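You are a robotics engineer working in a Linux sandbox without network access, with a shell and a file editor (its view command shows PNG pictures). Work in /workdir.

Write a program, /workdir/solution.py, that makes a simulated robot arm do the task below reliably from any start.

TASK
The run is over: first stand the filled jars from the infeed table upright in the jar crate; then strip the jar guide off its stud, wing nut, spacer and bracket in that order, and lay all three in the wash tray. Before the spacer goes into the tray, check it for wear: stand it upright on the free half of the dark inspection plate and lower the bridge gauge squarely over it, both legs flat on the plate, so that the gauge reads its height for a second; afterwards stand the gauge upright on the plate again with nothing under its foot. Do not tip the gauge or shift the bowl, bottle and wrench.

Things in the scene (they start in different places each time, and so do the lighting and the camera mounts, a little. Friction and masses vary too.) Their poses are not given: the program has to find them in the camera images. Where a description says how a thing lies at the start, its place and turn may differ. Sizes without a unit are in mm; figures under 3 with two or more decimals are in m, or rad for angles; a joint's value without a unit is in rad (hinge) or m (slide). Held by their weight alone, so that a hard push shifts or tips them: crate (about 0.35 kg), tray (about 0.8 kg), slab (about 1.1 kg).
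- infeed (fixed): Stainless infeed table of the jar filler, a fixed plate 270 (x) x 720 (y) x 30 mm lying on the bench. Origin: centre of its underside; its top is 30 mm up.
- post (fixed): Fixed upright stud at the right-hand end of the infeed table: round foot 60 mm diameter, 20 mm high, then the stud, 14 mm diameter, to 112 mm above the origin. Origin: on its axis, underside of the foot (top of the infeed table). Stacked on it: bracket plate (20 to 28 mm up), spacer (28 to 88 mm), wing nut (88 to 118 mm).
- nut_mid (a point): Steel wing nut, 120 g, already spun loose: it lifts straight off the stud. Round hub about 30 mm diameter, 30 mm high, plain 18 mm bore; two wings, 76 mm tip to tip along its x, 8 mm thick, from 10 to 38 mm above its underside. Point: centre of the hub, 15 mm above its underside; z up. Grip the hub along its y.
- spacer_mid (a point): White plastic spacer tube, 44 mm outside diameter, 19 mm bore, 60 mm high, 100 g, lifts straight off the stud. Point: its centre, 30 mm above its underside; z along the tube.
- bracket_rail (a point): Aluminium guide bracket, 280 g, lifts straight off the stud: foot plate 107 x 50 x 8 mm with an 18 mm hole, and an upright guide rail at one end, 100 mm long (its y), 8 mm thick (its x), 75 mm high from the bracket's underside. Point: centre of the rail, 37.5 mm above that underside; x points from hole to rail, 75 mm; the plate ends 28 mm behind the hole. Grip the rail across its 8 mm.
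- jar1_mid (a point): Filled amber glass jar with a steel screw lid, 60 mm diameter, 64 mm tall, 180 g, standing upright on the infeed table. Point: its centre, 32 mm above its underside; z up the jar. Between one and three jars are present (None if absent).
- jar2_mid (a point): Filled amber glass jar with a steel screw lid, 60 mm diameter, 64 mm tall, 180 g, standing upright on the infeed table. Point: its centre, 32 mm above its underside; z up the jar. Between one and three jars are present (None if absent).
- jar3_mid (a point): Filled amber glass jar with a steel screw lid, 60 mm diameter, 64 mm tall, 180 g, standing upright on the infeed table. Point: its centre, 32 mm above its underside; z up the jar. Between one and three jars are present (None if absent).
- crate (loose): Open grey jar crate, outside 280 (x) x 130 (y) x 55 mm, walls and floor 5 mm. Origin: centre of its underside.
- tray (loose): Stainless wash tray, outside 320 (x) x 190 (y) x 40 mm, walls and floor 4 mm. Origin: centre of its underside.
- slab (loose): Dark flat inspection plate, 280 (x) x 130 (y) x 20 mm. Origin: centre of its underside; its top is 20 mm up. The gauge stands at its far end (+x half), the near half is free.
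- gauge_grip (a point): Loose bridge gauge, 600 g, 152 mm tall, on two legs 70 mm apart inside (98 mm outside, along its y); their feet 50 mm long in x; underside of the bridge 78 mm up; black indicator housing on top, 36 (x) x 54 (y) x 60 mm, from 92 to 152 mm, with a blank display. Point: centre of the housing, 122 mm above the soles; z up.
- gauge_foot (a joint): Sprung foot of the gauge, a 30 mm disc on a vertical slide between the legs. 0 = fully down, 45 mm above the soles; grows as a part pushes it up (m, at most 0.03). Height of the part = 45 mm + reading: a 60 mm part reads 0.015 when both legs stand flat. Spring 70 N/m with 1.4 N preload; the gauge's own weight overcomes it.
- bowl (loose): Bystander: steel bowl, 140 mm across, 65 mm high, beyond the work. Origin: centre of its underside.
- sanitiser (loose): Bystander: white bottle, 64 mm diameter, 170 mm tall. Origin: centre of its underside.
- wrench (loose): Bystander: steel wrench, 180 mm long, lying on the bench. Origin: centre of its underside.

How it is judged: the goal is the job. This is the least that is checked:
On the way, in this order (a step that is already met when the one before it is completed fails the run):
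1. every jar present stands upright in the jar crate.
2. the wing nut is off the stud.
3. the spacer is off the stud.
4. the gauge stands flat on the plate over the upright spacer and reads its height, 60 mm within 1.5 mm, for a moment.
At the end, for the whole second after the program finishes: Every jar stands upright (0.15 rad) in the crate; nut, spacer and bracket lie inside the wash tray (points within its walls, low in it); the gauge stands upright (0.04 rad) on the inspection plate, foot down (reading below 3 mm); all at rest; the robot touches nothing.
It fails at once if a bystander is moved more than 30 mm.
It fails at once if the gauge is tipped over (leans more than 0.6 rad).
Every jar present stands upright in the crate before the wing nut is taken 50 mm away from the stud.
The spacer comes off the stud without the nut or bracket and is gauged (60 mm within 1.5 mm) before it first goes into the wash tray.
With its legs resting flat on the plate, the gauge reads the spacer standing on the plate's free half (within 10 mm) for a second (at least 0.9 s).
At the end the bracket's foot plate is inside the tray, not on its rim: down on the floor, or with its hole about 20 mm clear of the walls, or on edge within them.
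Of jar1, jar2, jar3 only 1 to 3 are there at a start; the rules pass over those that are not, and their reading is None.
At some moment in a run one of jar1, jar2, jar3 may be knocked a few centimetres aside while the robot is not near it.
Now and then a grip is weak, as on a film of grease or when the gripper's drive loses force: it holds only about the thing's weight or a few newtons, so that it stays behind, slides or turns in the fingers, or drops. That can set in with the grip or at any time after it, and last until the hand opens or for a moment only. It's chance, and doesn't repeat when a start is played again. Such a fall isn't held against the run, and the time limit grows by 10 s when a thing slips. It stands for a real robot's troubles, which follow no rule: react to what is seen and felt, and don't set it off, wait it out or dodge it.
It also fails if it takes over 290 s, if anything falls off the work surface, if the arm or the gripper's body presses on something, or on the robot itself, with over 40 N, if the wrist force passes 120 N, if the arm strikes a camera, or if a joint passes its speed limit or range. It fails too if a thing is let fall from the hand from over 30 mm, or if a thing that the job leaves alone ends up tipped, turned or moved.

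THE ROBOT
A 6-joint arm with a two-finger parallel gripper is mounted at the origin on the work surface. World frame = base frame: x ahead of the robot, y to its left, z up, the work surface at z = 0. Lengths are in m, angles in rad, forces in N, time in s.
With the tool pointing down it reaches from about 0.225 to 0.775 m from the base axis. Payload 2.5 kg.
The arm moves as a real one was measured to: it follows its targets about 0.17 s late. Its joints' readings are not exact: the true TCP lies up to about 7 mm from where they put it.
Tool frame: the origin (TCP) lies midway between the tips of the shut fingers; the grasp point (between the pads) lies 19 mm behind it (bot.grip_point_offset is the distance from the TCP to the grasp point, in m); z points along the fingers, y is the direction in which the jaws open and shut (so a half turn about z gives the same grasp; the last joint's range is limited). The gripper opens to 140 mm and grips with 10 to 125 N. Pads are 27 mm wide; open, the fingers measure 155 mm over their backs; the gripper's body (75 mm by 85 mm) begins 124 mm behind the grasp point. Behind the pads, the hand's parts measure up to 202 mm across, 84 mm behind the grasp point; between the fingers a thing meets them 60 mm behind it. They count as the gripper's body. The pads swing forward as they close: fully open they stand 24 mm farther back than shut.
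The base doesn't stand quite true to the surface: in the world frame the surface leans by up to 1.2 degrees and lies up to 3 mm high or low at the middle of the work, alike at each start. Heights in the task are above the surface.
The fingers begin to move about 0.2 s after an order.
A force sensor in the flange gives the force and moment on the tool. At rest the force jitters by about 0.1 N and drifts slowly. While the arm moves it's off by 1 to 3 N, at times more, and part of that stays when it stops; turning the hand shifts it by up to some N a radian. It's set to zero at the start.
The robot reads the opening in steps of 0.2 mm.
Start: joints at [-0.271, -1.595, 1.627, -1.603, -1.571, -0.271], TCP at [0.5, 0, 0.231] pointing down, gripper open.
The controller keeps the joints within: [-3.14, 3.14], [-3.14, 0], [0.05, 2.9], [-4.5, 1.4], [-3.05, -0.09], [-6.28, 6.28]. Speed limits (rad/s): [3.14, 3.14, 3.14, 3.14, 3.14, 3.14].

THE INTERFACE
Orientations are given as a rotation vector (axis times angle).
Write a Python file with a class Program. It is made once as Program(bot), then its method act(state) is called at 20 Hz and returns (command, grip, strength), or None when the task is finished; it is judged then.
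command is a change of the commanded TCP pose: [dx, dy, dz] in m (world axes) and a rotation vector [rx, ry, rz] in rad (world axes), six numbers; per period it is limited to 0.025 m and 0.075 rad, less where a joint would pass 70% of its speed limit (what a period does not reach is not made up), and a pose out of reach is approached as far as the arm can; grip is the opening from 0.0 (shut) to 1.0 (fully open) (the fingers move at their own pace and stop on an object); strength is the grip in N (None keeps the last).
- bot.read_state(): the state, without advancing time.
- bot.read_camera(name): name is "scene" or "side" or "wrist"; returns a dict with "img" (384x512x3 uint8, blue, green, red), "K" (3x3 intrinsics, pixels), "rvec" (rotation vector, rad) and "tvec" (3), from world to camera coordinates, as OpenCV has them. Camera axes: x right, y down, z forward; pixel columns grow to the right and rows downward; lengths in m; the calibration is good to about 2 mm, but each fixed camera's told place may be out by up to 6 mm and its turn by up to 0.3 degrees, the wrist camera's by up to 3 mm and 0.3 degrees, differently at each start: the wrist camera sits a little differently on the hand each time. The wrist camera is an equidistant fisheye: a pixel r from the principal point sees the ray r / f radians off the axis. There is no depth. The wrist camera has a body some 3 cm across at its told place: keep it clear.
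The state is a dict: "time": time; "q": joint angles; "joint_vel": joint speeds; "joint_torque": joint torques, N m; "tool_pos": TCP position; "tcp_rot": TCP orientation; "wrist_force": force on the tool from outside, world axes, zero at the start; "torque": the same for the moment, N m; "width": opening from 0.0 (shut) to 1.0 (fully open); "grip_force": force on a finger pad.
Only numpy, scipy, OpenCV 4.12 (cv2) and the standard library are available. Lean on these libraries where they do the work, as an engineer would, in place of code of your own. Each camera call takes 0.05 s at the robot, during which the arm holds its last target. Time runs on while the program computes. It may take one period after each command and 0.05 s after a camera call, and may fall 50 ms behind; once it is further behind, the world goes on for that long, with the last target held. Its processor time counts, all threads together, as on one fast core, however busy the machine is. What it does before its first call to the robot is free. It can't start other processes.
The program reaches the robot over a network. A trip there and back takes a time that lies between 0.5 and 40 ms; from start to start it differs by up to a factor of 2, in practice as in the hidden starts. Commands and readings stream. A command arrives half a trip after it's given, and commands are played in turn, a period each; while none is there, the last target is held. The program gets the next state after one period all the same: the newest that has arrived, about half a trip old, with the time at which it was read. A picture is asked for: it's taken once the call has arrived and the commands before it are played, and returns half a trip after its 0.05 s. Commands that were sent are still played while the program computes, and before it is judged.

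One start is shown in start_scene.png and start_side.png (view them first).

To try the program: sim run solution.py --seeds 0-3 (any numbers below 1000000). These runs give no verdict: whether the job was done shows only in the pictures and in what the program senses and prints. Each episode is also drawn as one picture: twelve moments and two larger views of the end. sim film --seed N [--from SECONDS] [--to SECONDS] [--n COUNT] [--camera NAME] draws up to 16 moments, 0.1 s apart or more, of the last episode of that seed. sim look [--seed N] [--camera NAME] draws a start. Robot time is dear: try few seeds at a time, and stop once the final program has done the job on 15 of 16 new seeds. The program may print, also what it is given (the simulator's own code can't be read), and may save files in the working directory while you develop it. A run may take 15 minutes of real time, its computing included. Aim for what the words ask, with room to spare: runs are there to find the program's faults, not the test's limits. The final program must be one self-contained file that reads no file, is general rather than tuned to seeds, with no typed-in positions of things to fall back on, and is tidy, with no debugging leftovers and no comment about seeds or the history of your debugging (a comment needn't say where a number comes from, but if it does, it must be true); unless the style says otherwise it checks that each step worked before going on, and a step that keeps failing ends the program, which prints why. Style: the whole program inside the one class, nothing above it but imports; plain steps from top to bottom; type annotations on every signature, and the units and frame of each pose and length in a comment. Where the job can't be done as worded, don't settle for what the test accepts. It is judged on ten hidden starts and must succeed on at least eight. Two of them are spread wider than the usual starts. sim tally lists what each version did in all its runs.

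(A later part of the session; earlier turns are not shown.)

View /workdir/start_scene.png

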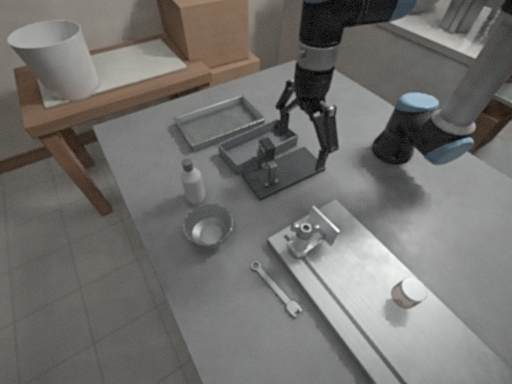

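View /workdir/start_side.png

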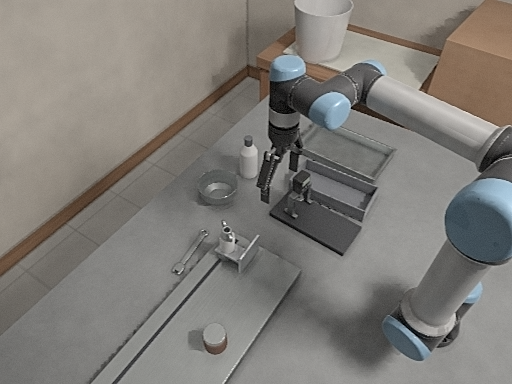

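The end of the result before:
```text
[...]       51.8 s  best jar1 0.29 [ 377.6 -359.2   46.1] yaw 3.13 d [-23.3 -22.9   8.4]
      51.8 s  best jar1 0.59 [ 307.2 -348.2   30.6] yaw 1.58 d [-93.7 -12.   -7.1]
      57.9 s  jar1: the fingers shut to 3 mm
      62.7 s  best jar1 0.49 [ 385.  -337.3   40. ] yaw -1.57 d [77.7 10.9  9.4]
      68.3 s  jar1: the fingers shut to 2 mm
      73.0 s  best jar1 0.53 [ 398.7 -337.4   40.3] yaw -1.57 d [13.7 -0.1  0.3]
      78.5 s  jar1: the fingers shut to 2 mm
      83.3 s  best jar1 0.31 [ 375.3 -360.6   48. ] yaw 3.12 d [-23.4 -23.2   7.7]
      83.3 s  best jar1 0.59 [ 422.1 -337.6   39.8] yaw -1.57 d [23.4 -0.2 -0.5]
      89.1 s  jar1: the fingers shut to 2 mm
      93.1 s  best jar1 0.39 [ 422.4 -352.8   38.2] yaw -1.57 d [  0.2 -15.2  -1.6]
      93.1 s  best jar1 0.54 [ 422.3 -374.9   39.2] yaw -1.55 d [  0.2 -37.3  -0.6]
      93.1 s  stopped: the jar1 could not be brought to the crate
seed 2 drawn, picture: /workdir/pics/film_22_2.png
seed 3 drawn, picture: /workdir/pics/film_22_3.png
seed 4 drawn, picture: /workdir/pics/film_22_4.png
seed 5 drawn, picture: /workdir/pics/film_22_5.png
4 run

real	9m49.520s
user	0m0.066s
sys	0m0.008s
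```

```bash
cd /workdir; cat > t5.py <<'E'
from off import *
o=[]
def crop(P,v,k,p,sc=3):
    c=P._apply(p,P.models[P._kind(k)]['centre']); u=P._project(v,c)
    return cv2.getRectSubPix(draw(P,v,[(k,p)],sc),(450,450),(u[0]*sc,u[1]*sc))
for i in (194,237):
    D=load(i); P=new(); V=D['V']
    for k,n in (('spacer',0),('bracket',1)):
        f=[f for f in D['F'] if f[0]==k][n]; P.bench,P.mount=f[5:7]
        for j in f[1]: o.append(crop(P,V[j],k,f[4][1] if k=='spacer' else f[2]))
        print(k,P._fit(k,[V[j] for j in f[1]],f[2]))
    for k in ('nut','spacer','gauge','jar1'):
        v=[v for v in V if v['held']==k][0]; o.append(crop(P,v,k,v['tool']@v['in_hand']))
grid(o,4)
D=load(194); log(D,100,108,3)
E
python3 t5.py
```

View /workdir/pics/m.png

```text
spacer (0.46734317455107566, array([[ 0.841, -0.541,  0.   ,  0.558],
       [ 0.541,  0.841,  0.   ,  0.083],
       [ 0.   ,  0.   ,  1.   ,  0.069],
       [ 0.   ,  0.   ,  0.   ,  1.   ]]))
bracket (0.30864816617389046, array([[-0.993,  0.118,  0.   ,  0.559],
       [-0.118, -0.993,  0.   ,  0.083],
       [ 0.   ,  0.   ,  1.   ,  0.058],
       [ 0.   ,  0.   ,  0.   ,  1.   ]]))
spacer (0.5243177405166034, array([[ 0.916, -0.402,  0.   ,  0.606],
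       [ 0.402,  0.916,  0.   ,  0.073],
       [ 0.   ,  0.   ,  1.   ,  0.069],
       [ 0.   ,  0.   ,  0.   ,  1.   ]]))
bracket (0.28730734913436823, array([[-0.994, -0.105,  0.   ,  0.608],
       [ 0.105, -0.994,  0.   ,  0.074],
       [ 0.   ,  0.   ,  1.   ,  0.057],
       [ 0.   ,  0.   ,  0.   ,  1.   ]]))
100.10 [557.1  84.7 105. ] [ 0.2 -0.   0.3] [ 0.03  0.02 -0.01] w66.0 g0.0 None ['_pick', '_move']
100.25 [557.2  84.6  97.1] [-0.7 -0.4  0.2] [ 0.02  0.01 -0.01] w66.0 g0.0 None ['_pick', '_move']
100.40 [557.1  84.5  90. ] [-0.1  0.1 -0.2] [ 0.03  0.   -0.01] w66.0 g0.0 None ['_pick', '_move']
100.55 [557.1  84.5  85.9] [-0.2  0.2  0.1] [ 0.02 -0.    0.  ] w66.0 g0.0 None ['_pick', '_move']
100.70 [557.1  84.5  84.8] [ 0.1 -0.4  0. ] [0.03 0.01 0.01] w66.0 g0.0 None ['_pick', '_give_way']
100.85 [557.2  84.5  84.6] [-0.1 -0.3  0. ] [ 0.02  0.03 -0.01] w66.0 g0.0 None ['_pick', '_give_way']
101.00 [557.2  84.5  84.6] [-0.1 -0.   1.5] [-0.64  0.12 -0.01] w45.8 g2.0 None ['_pick', '_give_way']
101.15 [557.2  84.4  84.6] [ 0.3 -0.4  0.1] [-0.08 -0.11  0.01] w44.5 g17.5 None ['_pick', '_give_way']
101.30 [557.2  84.4  84.6] [ 0.3 -0.8  0.3] [-0.07 -0.1  -0.  ] w43.9 g31.2 None ['_pick', '_give_way']
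101.45 [557.2  84.4  84.6] [ 0.1 -0.4  0.3] [-0.08 -0.1   0.01] w43.9 g31.2 None ['_pick', '_give_way']
101.60 [557.1  84.4  84.9] [ 0.5 -0.8 -0.9] [-0.15 -0.19  0.  ] w43.9 g31.2 spacer ['_pick', '_give_way']
101.75 [557.1  84.5  90.2] [ 0.9 -0.6 -1.1] [-0.09 -0.09 -0.01] w43.9 g31.1 spacer ['_pick', '_give_way']
101.90 [557.1  84.6  98.4] [ 0.  -0.4 -2.1] [-0.02 -0.1   0.01] w43.9 g31.1 spacer ['_pick', '_give_way']
102.05 [557.   84.8 107.1] [-0.1 -0.5 -1.3] [0.03 0.   0.  ] w43.9 g31.1 spacer ['_pick', '_give_way']
102.20 [557.   84.9 115.9] [-0.1 -0.1 -1.1] [ 0.03  0.   -0.  ] w43.9 g31.1 spacer ['_pick', '_give_way']
102.35 [557.   85.  124.7] [ 0.1 -0.2 -1.7] [ 0.04  0.   -0.01] w43.9 g31.1 spacer ['_pick', '_give_way']
102.50 [556.9  85.1 133.5] [ 0.6  0.2 -1.4] [ 0.04 -0.    0.01] w43.9 g31.1 spacer ['_pick', '_give_way']
102.65 [556.9  85.2 142.4] [ 0.7 -0.3 -1.2] [0.02 0.01 0.  ] w43.9 g31.1 spacer ['_pick', '_give_way']
102.80 [556.8  85.3 151.2] [-0.5 -0.1 -2. ] [ 0.03  0.01 -0.  ] w43.9 g31.1 spacer ['_pick', '_give_way']
102.95 [556.8  85.4 160. ] [-0.4  0.2 -1.5] [ 0.03  0.03 -0.02] w43.9 g31.1 spacer ['_pick', '_give_way']
103.10 [556.8  85.5 168.8] [-0.3  0.3 -1. ] [0.02 0.01 0.01] w43.9 g31.1 spacer ['_carry', '_move']
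103.50 [556.7  85.7 178.8] [-0.2 -0.  -1.7] [0.03 0.01 0.  ] w43.9 g31.1 spacer ['_carry', '_move']
103.65 [556.7  85.7 181.3] [-0.1  0.2 -1.5] [ 0.04 -0.01 -0.01] w43.9 g31.1 spacer ['_carry', '_move']
103.80 [556.6  84.5 183.7] [ 0.1  1.1 -1.4] [ 0.14 -0.01  0.  ] w43.9 g31.1 spacer ['_carry', '_move']
103.95 [555.2  73.8 184.4] [ 0.9  1.1 -1. ] [ 0.19 -0.01 -0.  ] w43.9 g31.1 spacer ['_carry', '_move']
104.10 [552.4  49.9 182.6] [ 0.4 -0.3 -0. ] [0.04 0.01 0.01] w43.9 g31.1 spacer ['_carry', '_move']
104.25 [549.2  22.9 172.1] [ 0.1 -0.2 -0.1] [-0.02  0.02 -0.01] w43.9 g31.1 spacer ['_carry', '_move']
104.40 [546.1  -1.6 152.7] [-0.2  0.6 -0.6] [-0.    0.01  0.01] w43.9 g31.1 spacer ['_carry', '_move']
104.55 [543.2 -25.2 130.4] [ 0.6  0.5 -0.7] [ 0.02 -0.    0.  ] w43.9 g31.1 spacer ['_carry', '_move']
104.70 [539.9 -49.  113. ] [ 0.3  0.5 -1.8] [0.05 0.   0.02] w43.9 g31.1 spacer ['_carry', '_move']
104.85 [536.5 -75.2 108.6] [ 0.3  0.3 -1.7] [0.06 0.01 0.01] w43.9 g31.1 spacer ['_carry', '_move']
105.00 [ 532.9 -105.1  111.1] [ 0.4  1.  -1.4] [ 0.04  0.01 -0.01] w43.9 g31.1 spacer ['_carry', '_move']
105.15 [ 528.8 -137.   112.2] [ 0.   0.2 -2. ] [ 0.02  0.01 -0.01] w43.9 g31.1 spacer ['_carry', '_move']
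105.30 [ 524.6 -169.4  112.7] [-0.  -0.  -1.8] [0.02 0.01 0.  ] w43.9 g31.1 spacer ['_carry', '_move']
105.45 [ 520.6 -201.5  111.9] [-0.7  0.  -1.5] [-0.    0.02  0.01] w43.9 g31.1 spacer ['_carry', '_move']
105.60 [ 516.6 -232.2  106.6] [-0.4  0.3 -0.5] [-0.    0.02  0.01] w43.9 g31.1 spacer ['_carry', '_move']
105.75 [ 513.  -261.    96.1] [-0.1  0.7 -1.2] [-0.02  0.02  0.  ] w43.9 g31.1 spacer ['_carry', '_move']
105.90 [ 509.6 -286.7   81.4] [-0.3  0.1 -1.2] [-0.09  0.02  0.  ] w43.9 g31.1 spacer ['_carry', '_move']
106.05 [ 507.1 -303.8   69.4] [ 0.3 -0.3 -1.9] [-0.11  0.04 -0.  ] w43.9 g31.1 spacer ['_carry', '_move']
106.20 [ 506.3 -310.3   65.5] [ 0.5  0.2 -1.4] [-0.03  0.02  0.01] w43.9 g31.1 spacer ['_carry', '_move']
106.35 [ 506.2 -311.5   64.9] [ 0.2  0.4 -1.2] [-0.    0.02 -0.01] w43.9 g31.1 spacer ['_set_down', '_feel_down']
106.57 [ 506.2 -311.8   64.1] [-0.3  0.4 -0.7] [0.   0.01 0.  ] w43.9 g31.1 spacer ['_set_down', '_feel_down']
106.72 [ 506.2 -311.8   60.8] [-0.3  0.6 -0.9] [ 0.02  0.   -0.01] w43.9 g31.1 spacer ['_set_down', '_feel_down']
106.87 [ 506.2 -311.9   56.7] [ 0.4 -0.  -1.2] [ 0.01  0.02 -0.01] w43.9 g31.1 spacer ['_set_down', '_feel_down']
107.02 [ 506.2 -311.9   52.5] [ 0.   0.4 -0.9] [-0.    0.02 -0.  ] w43.9 g31.1 spacer ['_set_down', '_feel_down']
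107.17 [ 506.2 -312.    48.4] [ 0.4  0.3 -0.6] [0.   0.02 0.  ] w43.9 g31.1 spacer ['_set_down', '_feel_down']
107.32 [ 506.2 -312.    44.6] [ 0.1  0.4 -1. ] [0.02 0.02 0.01] w43.9 g31.1 spacer ['_set_down', '_feel_down']
107.47 [ 506.4 -312.1   42.8] [-1.4  2.6  8.3] [ 0.83  0.54 -0.05] w43.9 g31.8 spacer ['_halt', '_move']
107.62 [ 506.6 -312.2   42.8] [-1.9  2.3  7.3] [ 0.62  0.74 -0.03] w43.9 g31.7 spacer ['_halt', '_move']
107.77 [ 506.5 -312.2   43. ] [-1.1  0.5  3.3] [ 0.24  0.36 -0.01] w43.9 g31.4 None ['_let_go', '_wait']
107.92 [ 506.5 -312.2   43. ] [-0.7  0.8  2.8] [ 0.16  0.27 -0.01] w43.9 g31.4 None ['_let_go', '_wait']
```

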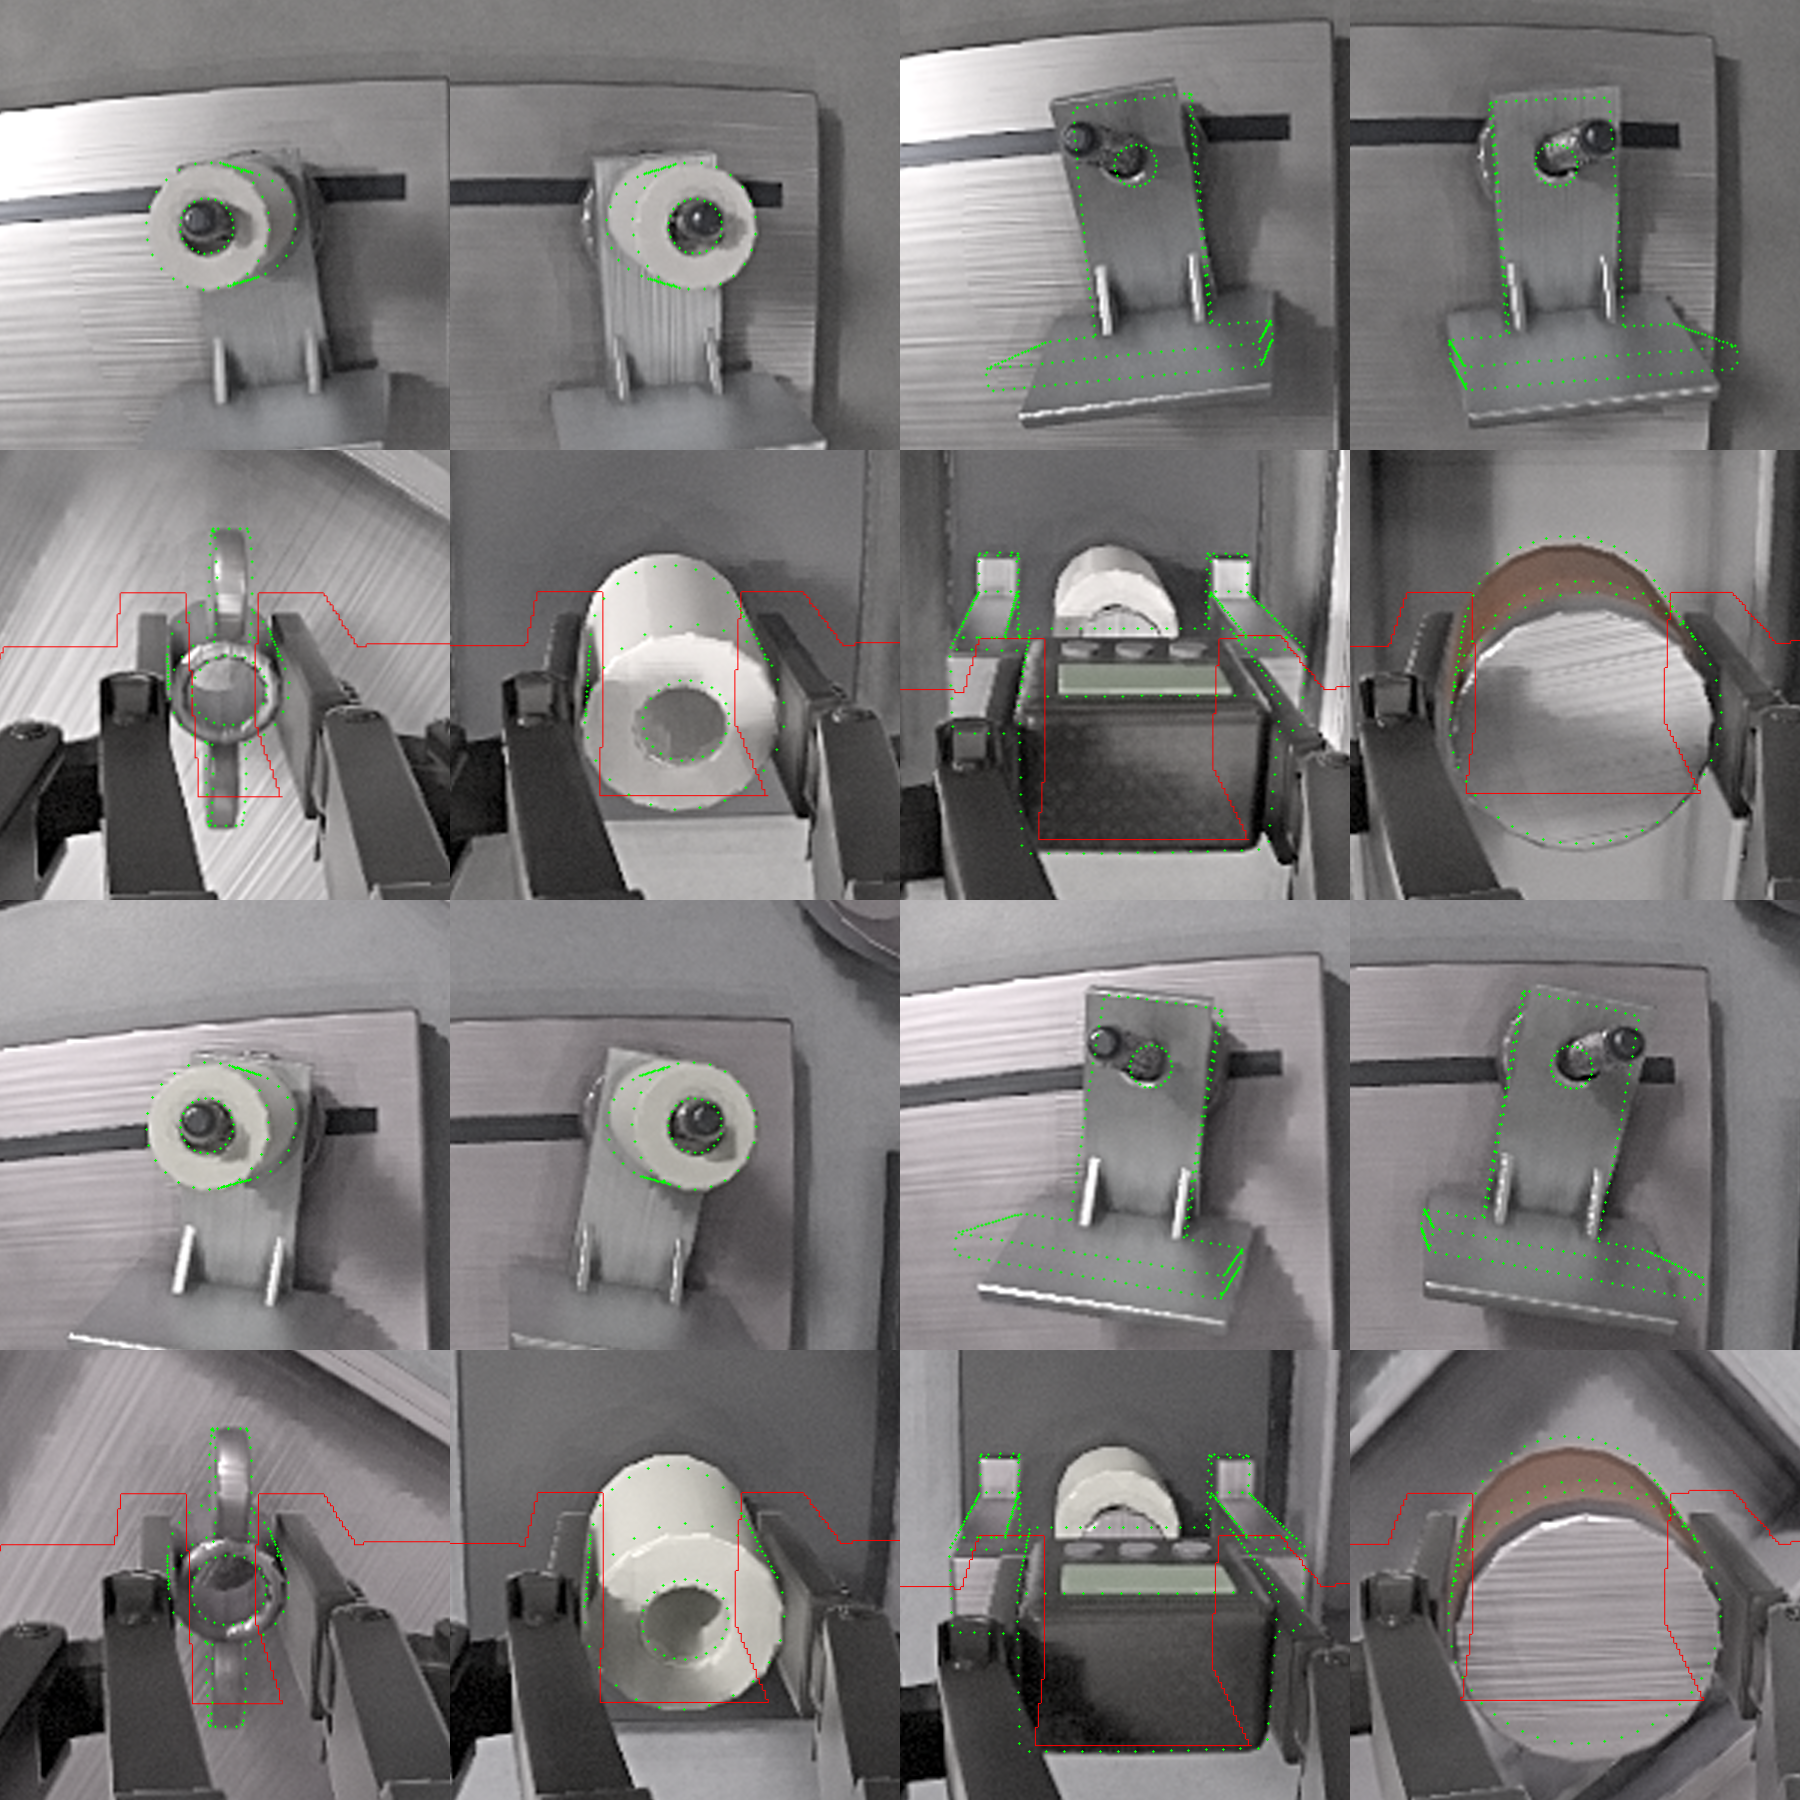

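```bash
cd /workdir; cat > e2.py <<'E'
from ed import S
import re
s=S()
# six-element stances
s.rep('''[x, y, z, yaw, tilt] in the bench frame:
    at yaw 0 the jaws close along y, and tilt leans the hand about that line, away from straight down.''','''[x, y, z, yaw, tilt, roll] in the bench frame:
    with all angles 0 the hand points down and the jaws close along y; tilt leans the hand about
    the jaws' line, and roll leans that line itself.''')
s.rep('np.r_[self.state["tool_pos"], self._yaw(self.ordered), 0.0]','self._stance(self.state["tool_pos"], self._yaw(self.ordered))')
s.t=re.sub(r'(\w[\w.]*) \+ \[0, 0, ([\d.]+), 0, 0\]',r'\1 + \2 * self.UP',s.t)
s.rep('self.stance - [0, 0, speed * self.PERIOD, 0, 0]','self.stance - speed * self.PERIOD * self.UP')
s.rep('[*place, self.TRAVEL_HEIGHT + 0.02, yaw, 0]','self._stance((*place, self.TRAVEL_HEIGHT + 0.02), yaw)')
s.rep('np.r_[place[:2], self.FLOOR["slab"] + self.in_hand[2, 3], self._yaw(slab), 0]','self._stance((*place[:2], self.FLOOR["slab"] + self.in_hand[2, 3]), self._yaw(slab))')
s.rep('[1, 1, 1, 1, -1]','[1, 1, 1, 1, -1, 0]')
s.rep('[*self._apply(np.linalg.inv(self.bench), (x, y, 0.36)), 0, 0]','self._stance(self._apply(np.linalg.inv(self.bench), (x, y, 0.36)))')
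s.rep('[*spot, height, 0, 0]','self._stance((*spot, height))')
s.rep('self.stance + [*(2e-5 * push), rise / periods, 0, 0]','self.stance + self._stance((*(2e-5 * push), rise / periods))')
s.rep('''    PERIOD =''','''    UP = np.array([0, 0, 1, 0, 0, 0])  # change of stance for a rise of 1 m
    PERIOD =''')
s.between('    def _tool(','    def _measured_tool','''    @staticmethod
    def _stance(place: Sequence[float], yaw: float = 0.0, tilt: float = 0.0, roll: float = 0.0) -> np.ndarray:
        """Stance from a TCP place (bench frame, m) and angles (rad)."""
        return np.array([*place, yaw, tilt, roll], float)

    def _tool(self, stance: np.ndarray) -> np.ndarray:
        """TCP pose (bench frame, m) of a stance."""
        return self._pose(stance[:3], Rotation.from_euler("ZYX", stance[3:] + [0, 0, np.pi]).as_rotvec())

''')
s.between('        grasps = []\n','        return [grasp for','''        grasps = []
        for middle, axis, width, depth in self.HOLDS[kind]:
            middle = self._apply(pose, middle)
            if axis is not None:
                lines = [pose[:3, axis]] if abs(pose[2, axis]) < 0.72 else []  # along which the jaws close
            elif abs(pose[2, 2]) > 0.95:
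                lines = [(np.cos(a), np.sin(a), 0) for a in np.linspace(0.01, np.pi - 0.01, 19)]
            else:
                lines = [np.cross(pose[:3, 2], (0, 0, 1))]
            sink = middle[2] - max(middle[2] - depth, points[:, 2].min() + 0.007, points[:, 2].max() - 0.055)
            for line in lines:
                x, y, z = np.copysign(1, line[1]) * np.array(line)
                yaw, roll = np.arctan2(-x, y), np.arcsin(z) if kind == "bracket" else 0.0
                for tilt in (0.0, -np.pi / 4, np.pi / 4) if upend and axis is None else (0.0,):
                    fingers = self._tool(self._stance(middle, yaw, tilt, roll))[:3, 2]
                    if not tilt or fingers @ pose[:3, 2] < 0 or pose[2, 2] < -0.95 or kind == "spacer":
                        beyond = 0.2 * width if tilt else sink + self._setback(width)  # m, TCP past the middle
                        grasps.append((self._stance(middle + beyond * fingers, yaw, tilt, roll), width))
''')
s.between('        rise = 0.01  # m','    def _give_way','''        if name == "spacer" and self.in_hand[2, 2] > 0:  # its ends are alike: the one in the hand is its top
            self.in_hand = self.in_hand @ self._pose((0, 0, 0.060), (np.pi, 0, 0))
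        rise = 0.01  # m
        if self._on_stud(name):
            yield from self._level_on_stud()
            rise += self.things["post"][2, 3] + self.STUD_TOP - self.things[name][2, 3]
        yield from self._give_way(unloaded, rise, int(rise / 0.003) + 1)

    def _level_on_stud(self) -> Steps:
        """Take the hand's roll out by turning about the held part's hole, so that it does not bind."""
        hole = self._apply(self.in_hand, (0, 0, 0.004))  # tool frame, m
        pivot = self._apply(self._tool(self.stance), hole)  # bench frame, m
        arc = [self.stance * [0, 0, 0, 1, 1, share] for share in np.linspace(0.9, 0, 10)]
        if self.stance[5]:
            yield from self._move([turn + self._stance(pivot - self._apply(self._tool(turn), hole)) for turn in arc],
                                  0.03, limit=30.0)

''')
s.rep('self._tool([0, 0, 0, yaw, tilt]) @ self.in_hand','self._tool(self._stance((0, 0, 0), yaw, tilt)) @ self.in_hand')
s.rep('np.r_[places[i] - middle[:2], floor - points[:, 2].min(), yaw, tilt]','self._stance((*(places[i] - middle[:2]), floor - points[:, 2].min()), yaw, tilt)')
s.rep('''0.0)) + 0.3 * np.abs(spots[:, 1])
''','''0.0))
        away += (0.3 if goal == "slab" else 0.01 if goal == "tray" else 0.08) * np.abs(spots[:, 1])
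        away += 2 * (np.linalg.norm(places, axis=1) - 0.735).clip(0)  # near the end of the arm's reach
''')
s.rep('self.bench @ self._tool(stance)','self.bench @ self._tool(self.stance)')
s.rep('1, 0.030, 0.008)','1, 0.028, 0.008)')
s.rep('self.FLOOR[goal] + 0.010','self.FLOOR[goal] + 0.014')
s.rep('''    def _will_stand''','''    def _on_stud(self, name: str) -> bool:
        return name in self.ON_STUD and np.linalg.norm((self.things[name] - self.things["post"])[:2, 3]) < 0.012

    def _will_stand''')
# locating
s.between('    def _locate(','    def _taken','''    def _locate(self, name: str) -> Steps:
        """Look at a thing, and at jars next to it, afresh; hunt for it if two looks do not show it."""
        for height in (self.TRAVEL_HEIGHT, self.TRAVEL_HEIGHT + 0.05):
            views = yield from self._look(self._centre(name), height)
            seen = self._refresh(name, views)
            for jar in self._jars():
                if jar != name and np.linalg.norm(self._centre(jar) - self._centre(name)) < 0.14:
                    self._refresh(jar, views)
            if seen:
                return
        yield from self._hunt(name)

    def _refresh(self, name: str, views: list[dict]) -> bool:
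        """Update a thing's pose if it shows at or near its last place, the same way up."""
        for reach in (0.012, 0.08):  # m
            if self._on_stud(name) and reach < 0.02:
                score, pose = self._best_on_stud(name, views)
            else:
                score, pose = self._best(name, views, self.things[name], (reach, reach))
            if score > self.SURE[self._kind(name)]:
                self.things[name] = pose
                return True
        return False

    def _hunt(self, name: str) -> Steps:
        """Find a fallen thing, any way up, by the edges that are new since the first sweep."""
        self._say(f"looking for the {name}")
        for _ in range(2):
            views = yield from self._sweep()
            for view, before in zip(views, self.first_sweep):
                view["new"] = self._new_edges(name, view, before)
            found = [self._best_any_way_up(name, views, place) for place in self._changed_places(views)]
            score, pose = max(found, key=lambda entry: entry[0])
            if score > 0.4 * self.SURE[self._kind(name)]:
                self.things[name] = pose
                views = yield from self._look(self._centre(name))
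                score, self.things[name] = self._best(name, views, pose, (0.012, 0.012))
                if score > 0.75 * self.SURE[self._kind(name)]:
                    return
        raise self.GiveUp(f"the {name} is lost")

    def _best_on_stud(self, name: str, views: list[dict]) -> tuple[float, np.ndarray]:
        """Best (score, pose) of a part on the stud.

        With less weight on it the bracket sags rail down over the edge of the post's foot,
        and lifts what is left above it.
        """
        found = []
        for sag in (0.0, 0.15, 0.3):  # rad
            seat = self.things["post"][:3, 3] + (0, 0, self.ON_STUD[name] + 0.03 * sag)  # bench frame, m
            rest = self._pose(seat, (0, 0, self._yaw(self.things[name])))
            score, pose = self._best(name, views, rest @ self._pose(turn=(0, sag * (name == "bracket"), 0)), (0.02, 0.02))
            found.append((score * (np.linalg.norm((pose - rest)[:2, 3]) < 0.01), pose))
        return max(found, key=lambda entry: entry[0])

    def _best_any_way_up(self, name: str, views: list[dict], place: np.ndarray) -> tuple[float, np.ndarray]:
        """Best (score, pose) of a thing lying near a place (bench frame, m), in the four nearest views."""
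        kind = self._kind(name)
        views = sorted(views, key=lambda view: np.linalg.norm(self._project(view, place) - (256, 110)))[:4]
        rests = [self._resting(kind, self._pose(turn=turn), place) for turn in self.WAYS_UP[kind]]
        return max((self._best(name, views, rest, (0.05, 0.05)) for rest in rests), key=lambda entry: entry[0])

    def _best(self, name: str, views: list[dict], rest: np.ndarray,
              reach: Sequence[float]) -> tuple[float, np.ndarray]:
        """Best (score, pose) of a thing within `reach` (x, y in m) of `rest` (bench frame), the same way up."""
        kind, found = self._kind(name), [(0.0, rest)]
        for guess in self._search(kind, views, rest, reach, 6 if max(reach) > 0.06 else 2):
            if not self._taken(name, guess):
                score, pose = self._fit(kind, views, guess, lean=rest[2, 2] < 0.999)
                if kind == "jar":
                    amber, pose = self._amber(views, pose)
                    score *= amber
                off_height = max(0.0, abs(pose[2, 3] - rest[2, 3]) - 0.010)  # m
                found.append((score - 20 * off_height, pose))
        return max(found, key=lambda entry: entry[0])

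''')
s.between('    def _lid_end','    def _camera(','''    def _amber(self, views: list[dict], pose: np.ndarray) -> tuple[float, np.ndarray]:
        """How surely (0 to 1) amber glass shows on a jar at a pose (bench frame, m).

        Also returns the pose, turned end for end if the amber is where the lid should be.
        """
        upper_side = 0.029 * (np.array([0, 0, 1]) - pose[2, 2] * pose[:3, 2])
        ends = self._apply(pose, [(0, 0, 0.060), (0, 0, 0.004)]) + upper_side
        points = np.vstack([ends, self._apply(pose, self._drum(28, (8, 24, 40, 56)) / 1000)])
        colours = np.array([self._sample(view["image"], self._project(view, points[None]))[0]
                            - np.median(view["image"][::8, ::8], axis=(0, 1)) for view in views])
        red = colours[..., 2] - colours[..., :2].mean(axis=2)  # log of red over blue and green
        lid, foot = red[:, :2].mean(axis=0)
        if lid > max(0.1, 0.8 * foot):
            pose = pose @ self._pose((0, 0, 0.064), (np.pi, 0, 0))
        self.dbg = np.percentile(red[:, 2:], 93), lid, foot
        return float(np.clip(np.percentile(red[:, 2:], 93) / 0.07, 0.3, 1)), pose

''')
s.between('        slopes = [np.hypot','        open_ground =','''        now, then, change = (np.hypot(*np.gradient(image, axis=(0, 1))).mean(axis=2)
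                             for image in (view["image"], old, view["image"] - old))
        new = np.minimum(now, change) > 0.7 * self.FAINT_EDGE + 0.7 * cv2.dilate(then, None)
''')
s.rep('return new * cv2.erode','return cv2.dilate(new.astype(np.float32), None) * cv2.erode')
s.rep('''int(period * radius / (2 * cell)) + 1, endpoint=False)''','''int(period * radius / (2.5 * cell)) + 1, endpoint=False)''')
s.rep('radius / 55, 0.0016','radius / 45, 0.0018')
s.between('    def _match(','    # ------------------------------------------------------------'+'---- geometry','''    def _match(self, view: dict, points: np.ndarray, tangents: np.ndarray, pivot: np.ndarray,
               spread: float) -> np.ndarray:
        """Pair model edges (bench frame, m) with picture edges within about `spread` pixels.

        A row per point in sight: strength (0 to 1), miss (pixels), and the miss made up per m of the
        thing's shift (3), per rad of its turn about `pivot` (3) and per m of the camera's shift (2).
        """
        nudges = np.stack(np.broadcast_arrays(np.zeros(3), tangents, *np.eye(3)))
        pixels, *nudged = self._project(view, points + 1e-4 * nudges)
        along, *moves = (np.array(nudged) - pixels) / 1e-4
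        along /= np.linalg.norm(along, axis=1, keepdims=True) + 1e-9
        normals = along[:, ::-1] * [1, -1]
        steps = np.linspace(-2.5, 2.5, 17) * spread
        line = pixels[:, None] + steps[:, None] * normals[:, None]
        across, lengthwise = (
            (self._sample(view["image"], line + d) - self._sample(view["image"], line - d)) ** 2 @ np.full(3, 1 / 3)
            for d in (0.5 * normals[:, None], 0.5 * along[:, None]))
        edge = (across - 2 * lengthwise).clip(0)
        weights = edge / np.sqrt(across + self.FAINT_EDGE ** 2) * np.exp(-0.5 * (steps / spread) ** 2) + 1e-9
        miss = weights @ steps / weights.sum(axis=1)
        strength = (edge / (across + self.FAINT_EDGE ** 2))[:, 6:11].max(axis=1)
        strength *= self._sample(view["new"], pixels[None])[0]
        shift = (np.array(moves) * normals).sum(axis=2).T
        rows = np.c_[strength, miss, shift, np.cross(points - pivot, shift), -shift @ self._camera(view)[:3, :2]]
        return rows[self._sample(view["clear"], pixels[None])[0] > 0.99]

    def _fit(self, kind: str, views: list[dict], pose: np.ndarray, lean: bool = False,
             calibrate: bool = False) -> tuple[float, np.ndarray]:
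        """Pull a pose (bench frame, m) onto the picture edges; returns (score 0 to 1, pose).

        `lean` lets the thing tilt; `calibrate` also corrects the camera's place on the hand.
        """
        free = np.array([True, True, True, lean, lean, True, calibrate, calibrate])
        damping = np.diag(1 / np.array([0.004, 0.004, 0.002, 0.03, 0.03, 0.05, 0.003, 0.003])[free] ** 2)
        edges = [self._edges(kind, pose, self._camera(view)[:3, 3]) for view in views]
        pivot, change = self._apply(pose, self.models[kind]["centre"]), np.eye(4)
        for spread in (2.5, 2.0, 1.5, 1.5, 1.2, 1.0, 1.0, 1.0):
            rows = np.vstack([self._match(view, self._apply(change, points), tangents @ change[:3, :3].T, pivot, spread)
                              for view, (points, tangents) in zip(views, edges)])
            if len(rows) < 50:
                return 0.0, pose
            strength, miss, slope = rows[:, 0], rows[:, 1], rows[:, 2:][:, free]
            step = np.zeros(8)
            step[free] = 1.5 * np.linalg.solve(slope.T * strength @ slope + damping, slope.T * strength @ miss)
            change = self._pose(pivot + step[:3], step[3:6]) @ self._pose(-pivot) @ change
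            self.mount[:2, 3] += step[6:]
        # Half the score is for the worst-matched direction, so that a few long straight edges do not win.
        quality, ways = strength * np.exp(-2 * miss ** 2), rows[:, 2:4]
        worst = eigvalsh(ways.T * quality @ ways, ways.T @ ways + np.eye(2))[0]
        return float(quality.mean() + worst) / 2, change @ pose

''')
s.between('    @staticmethod\n    def _moved','    @staticmethod\n    def _apply','')
s.rep('from scipy.spatial import','from scipy.linalg import eigvalsh\nfrom scipy.spatial import')
s.save()
E
python3 e2.py; cat > t5.py <<'E'
from off import *
o=[]
def crop(P,v,k,p,sc=3):
    c=P._apply(p,P.models[P._kind(k)]['centre']); u=P._project(v,c)
    return cv2.getRectSubPix(draw(P,v,[(k,p)],sc),(450,450),(u[0]*sc,u[1]*sc))
for i in (194,237):
    D=load(i); P=new(); V=D['V']
    for k,n in (('nut',1),('spacer',0),('bracket',1)):
        f=[f for f in D['F'] if f[0]==k][n]; P.bench,P.mount,P.things=f[5:8]
        t=time.time(); s,p=P._best_on_stud(k,[V[j] for j in f[1]]); print(k,s,(p-P.things['post'])[:3,3]*1000,p[2,:3],time.time()-t)
        if k=='bracket':
          for j in f[1]: o.append(crop(P,V[j],k,p))
grid(o,4)
for i in (194,237,198,300):
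    D=load(i); P=new(); V=D['V']; print(i)
    for f in D['F']:
        if len(f[1])==7: continue
        P.bench,P.mount,P.things=f[5:8]; t=time.time(); W=[V[j] for j in f[1]]
        s,p=P._best(f[0],W,f[2],f[3]); t=time.time()-t
        if 'jar' in f[0]: P._amber(W,p)
        print('  %s t=%.0f old %.2f new %.2f'%(f[0],W[0]['t'],f[4][0],s),((p-f[4][1])[:3,3]*1000).round(),'%.2fs'%t,np.array(P.dbg) if 'jar' in f[0] else '')
E
OMP_NUM_THREADS=1 python3 t5.py
```

View /workdir/pics/m.png

```text
nut 0.5271376667133942 [-0.363  0.317 89.857] [0. 0. 1.] 0.3018829822540283
spacer 0.498580212898768 [ 0.126  0.286 37.158] [0. 0. 1.] 0.08655858039855957
bracket 0.6327750585601966 [ 4.395  0.043 33.422] [-0.432  0.007  0.902] 1.9089076519012451
nut 0.5011252010977476 [-1.031 -0.354 91.287] [0. 0. 1.] 0.28789710998535156
spacer 0.5221391546253037 [-0.133 -0.642 37.728] [0. 0. 1.] 0.08775568008422852
bracket 0.5635870235856405 [ 4.14  -1.099 33.48 ] [-0.427  0.021  0.904] 1.8860399723052979
194
  infeed t=1 old 0.68 new 0.61 [-0. -0.  0.] 0.97s 
  tray t=1 old 0.70 new 0.67 [0. 0. 0.] 0.98s 
  crate t=1 old 0.51 new 0.51 [ 0. -0.  0.] 0.95s 
  slab t=1 old 0.66 new 0.65 [ 0. -0. -0.] 0.69s 
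  gauge t=1 old 0.55 new 0.55 [-0. -0.  0.] 0.87s 
  nut t=1 old 0.56 new 0.55 [ 0. -0. -0.] 0.47s 
  bracket t=1 old 0.47 new 0.46 [-0. -0. -0.] 0.69s 
  jar1 t=1 old 0.67 new 0.67 [-0. -0. -0.] 0.33s [ 0.177 -0.002  0.034]
  jar2 t=1 old 0.64 new 0.63 [-0. -0. -0.] 0.27s [ 0.161 -0.002  0.014]
  jar3 t=1 old 0.60 new 0.60 [-0. -0.  0.] 0.20s [ 0.137 -0.006  0.017]
  jar1 t=24 old 0.79 new 0.78 [ 0. -0. -0.] 0.02s [ 0.173 -0.     0.001]
  jar2 t=24 old 0.68 new 0.65 [-0. -0.  0.] 0.02s [ 0.209 -0.001  0.001]
  jar3 t=24 old 0.67 new 0.65 [-0. -0.  1.] 0.03s [ 0.178  0.    -0.   ]
  jar1 t=39 old 0.62 new 0.54 [-0. -0. -0.] 0.02s [ 0.186 -0.     0.   ]
  jar2 t=42 old 0.79 new 0.77 [-0.  0.  0.] 0.02s [0.18  0.001 0.   ]
  jar3 t=42 old 0.77 new 0.75 [-0.  0. -0.] 0.02s [ 0.136 -0.005 -0.003]
  jar2 t=56 old 0.62 new 0.55 [-0.  0. -0.] 0.02s [0.192 0.001 0.   ]
  jar1 t=56 old 0.34 new 0.34 [-1. -1.  8.] 0.03s [0.157 0.    0.06 ]
  jar1 t=56 old 0.27 new 0.29 [-0.  0.  1.] 0.08s [0.188 0.001 0.035]
  jar3 t=59 old 0.73 new 0.75 [ 0. -0. -0.] 0.02s [0.182 0.001 0.001]
  jar3 t=74 old 0.64 new 0.58 [ 0. -0.  0.] 0.02s [0.189 0.002 0.004]
  jar2 t=74 old 0.54 new 0.51 [-0.  1.  1.] 0.05s [0.184 0.003 0.002]
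  nut t=79 old 0.54 new 0.53 [-0. -0. -0.] 0.13s 
  nut t=93 old 0.55 new 0.55 [ 0.  0. -0.] 0.08s 
  spacer t=96 old 0.45 new 0.50 [-0.  0.  0.] 0.02s 
  spacer t=110 old 0.88 new 0.89 [ 0.  0. -0.] 0.02s 
  gauge t=112 old 0.52 new 0.48 [-0.  0. -0.] 0.21s 
  gauge t=124 old 0.48 new 0.45 [ 0. -0.  0.] 0.21s 
  gauge t=136 old 0.48 new 0.45 [-0.  0. -0.] 0.21s 
  spacer t=139 old 0.89 new 0.91 [ 0. -0. -0.] 0.02s 
  spacer t=150 old 0.77 new 0.80 [-0.  0.  0.] 0.02s 
  bracket t=153 old 0.31 new 0.24 [17.  1.  1.] 0.34s 
  bracket t=153 old 0.32 new 0.31 [-2. -0. -0.] 0.97s 
  bracket t=191 old 0.31 new 0.32 [-8. -0.  1.] 0.39s 
  bracket t=191 old 0.41 new 0.38 [0. 1. 1.] 0.44s 
  bracket t=191 old 0.54 new 0.47 [-85.  31.  16.] 1.17s 
  bracket t=191 old 0.48 new 0.49 [ 10.  32. -12.] 0.99s 
  bracket t=191 old 0.31 new 0.21 [ 16. -48.   5.] 0.87s 
  bracket t=205 old 0.53 new 0.34 [ 9. -1.  1.] 1.62s 
  bracket t=214 old 0.51 new 0.35 [-0. -0.  0.] 1.49s 
  bracket t=229 old 0.22 new 0.10 [25. 29.  5.] 1.08s 
  bracket t=229 old 0.53 new 0.54 [-1. -0. -2.] 2.83s 
  bracket t=240 old 0.67 new 0.48 [1. 3. 5.] 0.95s 
  bracket t=248 old 0.68 new 0.65 [-0. -0.  0.] 1.08s 
237
  infeed t=1 old 0.72 new 0.64 [-0.  0.  0.] 1.00s 
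  tray t=1 old 0.70 new 0.59 [-11.   1.   0.] 1.00s 
  crate t=1 old 0.61 new 0.56 [-0.  0.  0.] 0.93s 
  slab t=1 old 0.67 new 0.67 [ 0. -0.  0.] 0.64s 
  gauge t=1 old 0.52 new 0.51 [ 0. -0. -0.] 0.76s 
  nut t=1 old 0.53 new 0.52 [-0. -0. -0.] 0.45s 
  bracket t=1 old 0.46 new 0.46 [-0.  0. -0.] 0.60s 
  jar1 t=1 old 0.68 new 0.65 [-0. -0.  0.] 0.33s [0.154 0.021 0.055]
  jar2 t=1 old 0.60 new 0.59 [-0.  0. -0.] 0.32s [0.141 0.02  0.053]
  jar3 t=1 old 0.28 new 0.21 [-149.  151.  -12.] 0.28s [0.104 0.02  0.019]
  jar1 t=24 old 0.81 new 0.79 [-0. -0. -0.] 0.03s [0.151 0.019 0.018]
  jar2 t=24 old 0.62 new 0.60 [-0. -1. -0.] 0.02s [0.151 0.018 0.019]
  jar1 t=39 old 0.15 new 0.15 [4. 0. 4.] 0.04s [ 0.058 -0.007 -0.007]
  jar1 t=39 old 0.59 new 0.44 [ 1. -1.  1.] 0.11s [0.137 0.008 0.007]
  jar1 t=54 old 0.66 new 0.61 [ 0. -0. -0.] 0.03s [0.144 0.007 0.006]
  jar2 t=58 old 0.68 new 0.66 [0. 0. 0.] 0.02s [0.153 0.016 0.016]
  jar2 t=72 old 0.57 new 0.54 [0. 0. 0.] 0.03s [0.174 0.003 0.003]
  jar1 t=72 old 0.59 new 0.55 [-0. -0.  0.] 0.02s [0.147 0.004 0.004]
  jar3 t=76 old 0.30 new 0.07 [-59. -31. -11.] 0.19s [0.022 0.017 0.022]
  nut t=79 old 0.51 new 0.50 [-0.  0. -0.] 0.08s 
  nut t=93 old 0.55 new 0.55 [-0.  0. -0.] 0.08s 
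  spacer t=96 old 0.49 new 0.51 [-0. -0.  0.] 0.01s 
  spacer t=110 old 0.83 new 0.85 [-0.  0.  0.] 0.02s 
  gauge t=112 old 0.52 new 0.48 [-0. -0. -0.] 0.24s 
  gauge t=124 old 0.50 new 0.48 [-0. -0. -0.] 0.20s 
  gauge t=136 old 0.51 new 0.49 [ 0.  0. -0.] 0.21s 
  spacer t=139 old 0.86 new 0.86 [-0. -0. -0.] 0.01s 
  spacer t=151 old 0.73 new 0.73 [-0.  0.  0.] 0.01s 
  bracket t=154 old 0.30 new 0.27 [-27.   0.   0.] 0.34s 
  bracket t=154 old 0.36 new 0.28 [-55. -53.  -7.] 0.87s 
  bracket t=163 old 0.27 new 0.19 [ 0. -0.  0.] 0.34s 
  bracket t=163 old 0.28 new 0.20 [-0.  1.  2.] 0.82s 
  bracket t=202 old 0.31 new 0.28 [0. 0. 1.] 0.43s 
  bracket t=202 old 0.48 new 0.38 [-0. -0. -0.] 0.48s 
  bracket t=202 old 0.43 new 0.33 [ 93. -29. -15.] 1.25s 
  bracket t=202 old 0.48 new 0.45 [-0. -0. -1.] 1.25s 
  bracket t=202 old 0.15 new 0.11 [-1. -0. -1.] 0.92s 
  bracket t=214 old 0.38 new 0.27 [ 5. -8. -6.] 1.25s 
  bracket t=222 old 0.47 new 0.44 [-0. -0. -1.] 1.47s 
  bracket t=231 old 0.49 new 0.37 [-0.  4.  0.] 1.47s 
  bracket t=239 old 0.44 new 0.39 [-0.  0.  2.] 1.30s 
198
  infeed t=1 old 0.72 new 0.72 [-0.  0.  0.] 0.87s 
  tray t=1 old 0.62 new 0.61 [ 0.  0. -0.] 0.88s 
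  crate t=1 old 0.61 new 0.58 [ 0. -0.  0.] 0.82s 
  slab t=1 old 0.74 new 0.65 [-0. -0. -0.] 0.63s 
  gauge t=1 old 0.47 new 0.46 [-0.  0. -0.] 0.78s 
  nut t=1 old 0.49 new 0.49 [-0. -0.  0.] 0.43s 
  bracket t=1 old 0.45 new 0.43 [-0. -0.  0.] 0.61s 
  jar1 t=1 old 0.60 new 0.59 [ 0.  0. -0.] 0.32s [0.204 0.006 0.053]
  jar2 t=1 old 0.34 new 0.14 [-0.  1.  1.] 0.26s [0.029 0.023 0.023]
  jar1 t=24 old 0.71 new 0.69 [-0.  0. -0.] 0.02s [0.141 0.004 0.005]
  jar1 t=38 old 0.63 new 0.57 [ 0. -1. -1.] 0.02s [0.128 0.007 0.007]
  jar2 t=41 old 0.33 new 0.09 [-0.  0.  1.] 0.16s [0.022 0.02  0.017]
  nut t=44 old 0.52 new 0.53 [ 0.  0. -0.] 0.06s 
  nut t=55 old 0.53 new 0.53 [-0. -0. -0.] 0.07s 
  nut t=66 old 0.50 new 0.50 [-0.  0. -0.] 0.07s 
  nut t=76 old 0.51 new 0.51 [-0.  0. -0.] 0.07s 
  nut t=87 old 0.52 new 0.51 [-0.  0.  1.] 0.07s 
  nut t=98 old 0.46 new 0.47 [-0.  0.  0.] 0.07s 
300
  infeed t=1 old 0.82 new 0.79 [-0.  0. -0.] 0.98s 
  tray t=1 old 0.70 new 0.66 [ 0.  0. -0.] 0.89s 
  crate t=1 old 0.65 new 0.63 [0. 0. 0.] 0.83s 
  slab t=1 old 0.63 new 0.64 [ 0. -0.  0.] 0.72s 
  gauge t=1 old 0.52 new 0.52 [0. 0. 0.] 0.82s 
  nut t=1 old 0.53 new 0.52 [ 0. -0. -0.] 0.50s 
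  bracket t=1 old 0.51 new 0.50 [-0. -0.  0.] 0.60s 
  jar1 t=1 old 0.63 new 0.62 [-0. -0.  0.] 0.37s [0.095 0.001 0.009]
  jar2 t=1 old 0.30 new 0.15 [-27. 154.   3.] 0.34s [0.072 0.021 0.004]
  jar1 t=24 old 0.37 new 0.35 [-0. -0. -2.] 0.03s [0.092 0.002 0.004]
  jar1 t=24 old 0.39 new 0.35 [-1.  2.  9.] 0.12s [0.141 0.003 0.004]
  jar1 t=40 old 0.24 new 0.06 [ -0.  -2. -10.] 0.05s [ 0.007 -0.006 -0.006]
  jar1 t=40 old 0.56 new 0.14 [-0.  0. -1.] 0.30s [ 0.007 -0.009 -0.007]
  jar1 t=51 old 0.29 new 0.10 [36. 34. -7.] 0.32s [ 0.007 -0.011 -0.005]
  jar1 t=51 old 0.59 new 0.15 [118.  13.   9.] 0.80s [ 0.007 -0.007 -0.006]
  jar1 t=62 old 0.49 new 0.06 [-37. -50.  -3.] 0.25s [ 0.004 -0.009 -0.009]
  jar1 t=72 old 0.53 new 0.06 [-38. -23.   7.] 0.25s [ 0.005 -0.009 -0.005]
  jar1 t=82 old 0.31 new 0.06 [-0. -0. -0.] 0.32s [ 0.005 -0.012 -0.008]
  jar1 t=82 old 0.59 new 0.14 [ 0.  0. -0.] 0.77s [ 0.007 -0.008 -0.007]
  jar1 t=92 old 0.39 new 0.05 [-1.  5. -9.] 0.34s [ 0.004 -0.004 -0.002]
  jar1 t=92 old 0.54 new 0.14 [ 0. -0.  0.] 0.78s [ 0.005 -0.005 -0.003]
```

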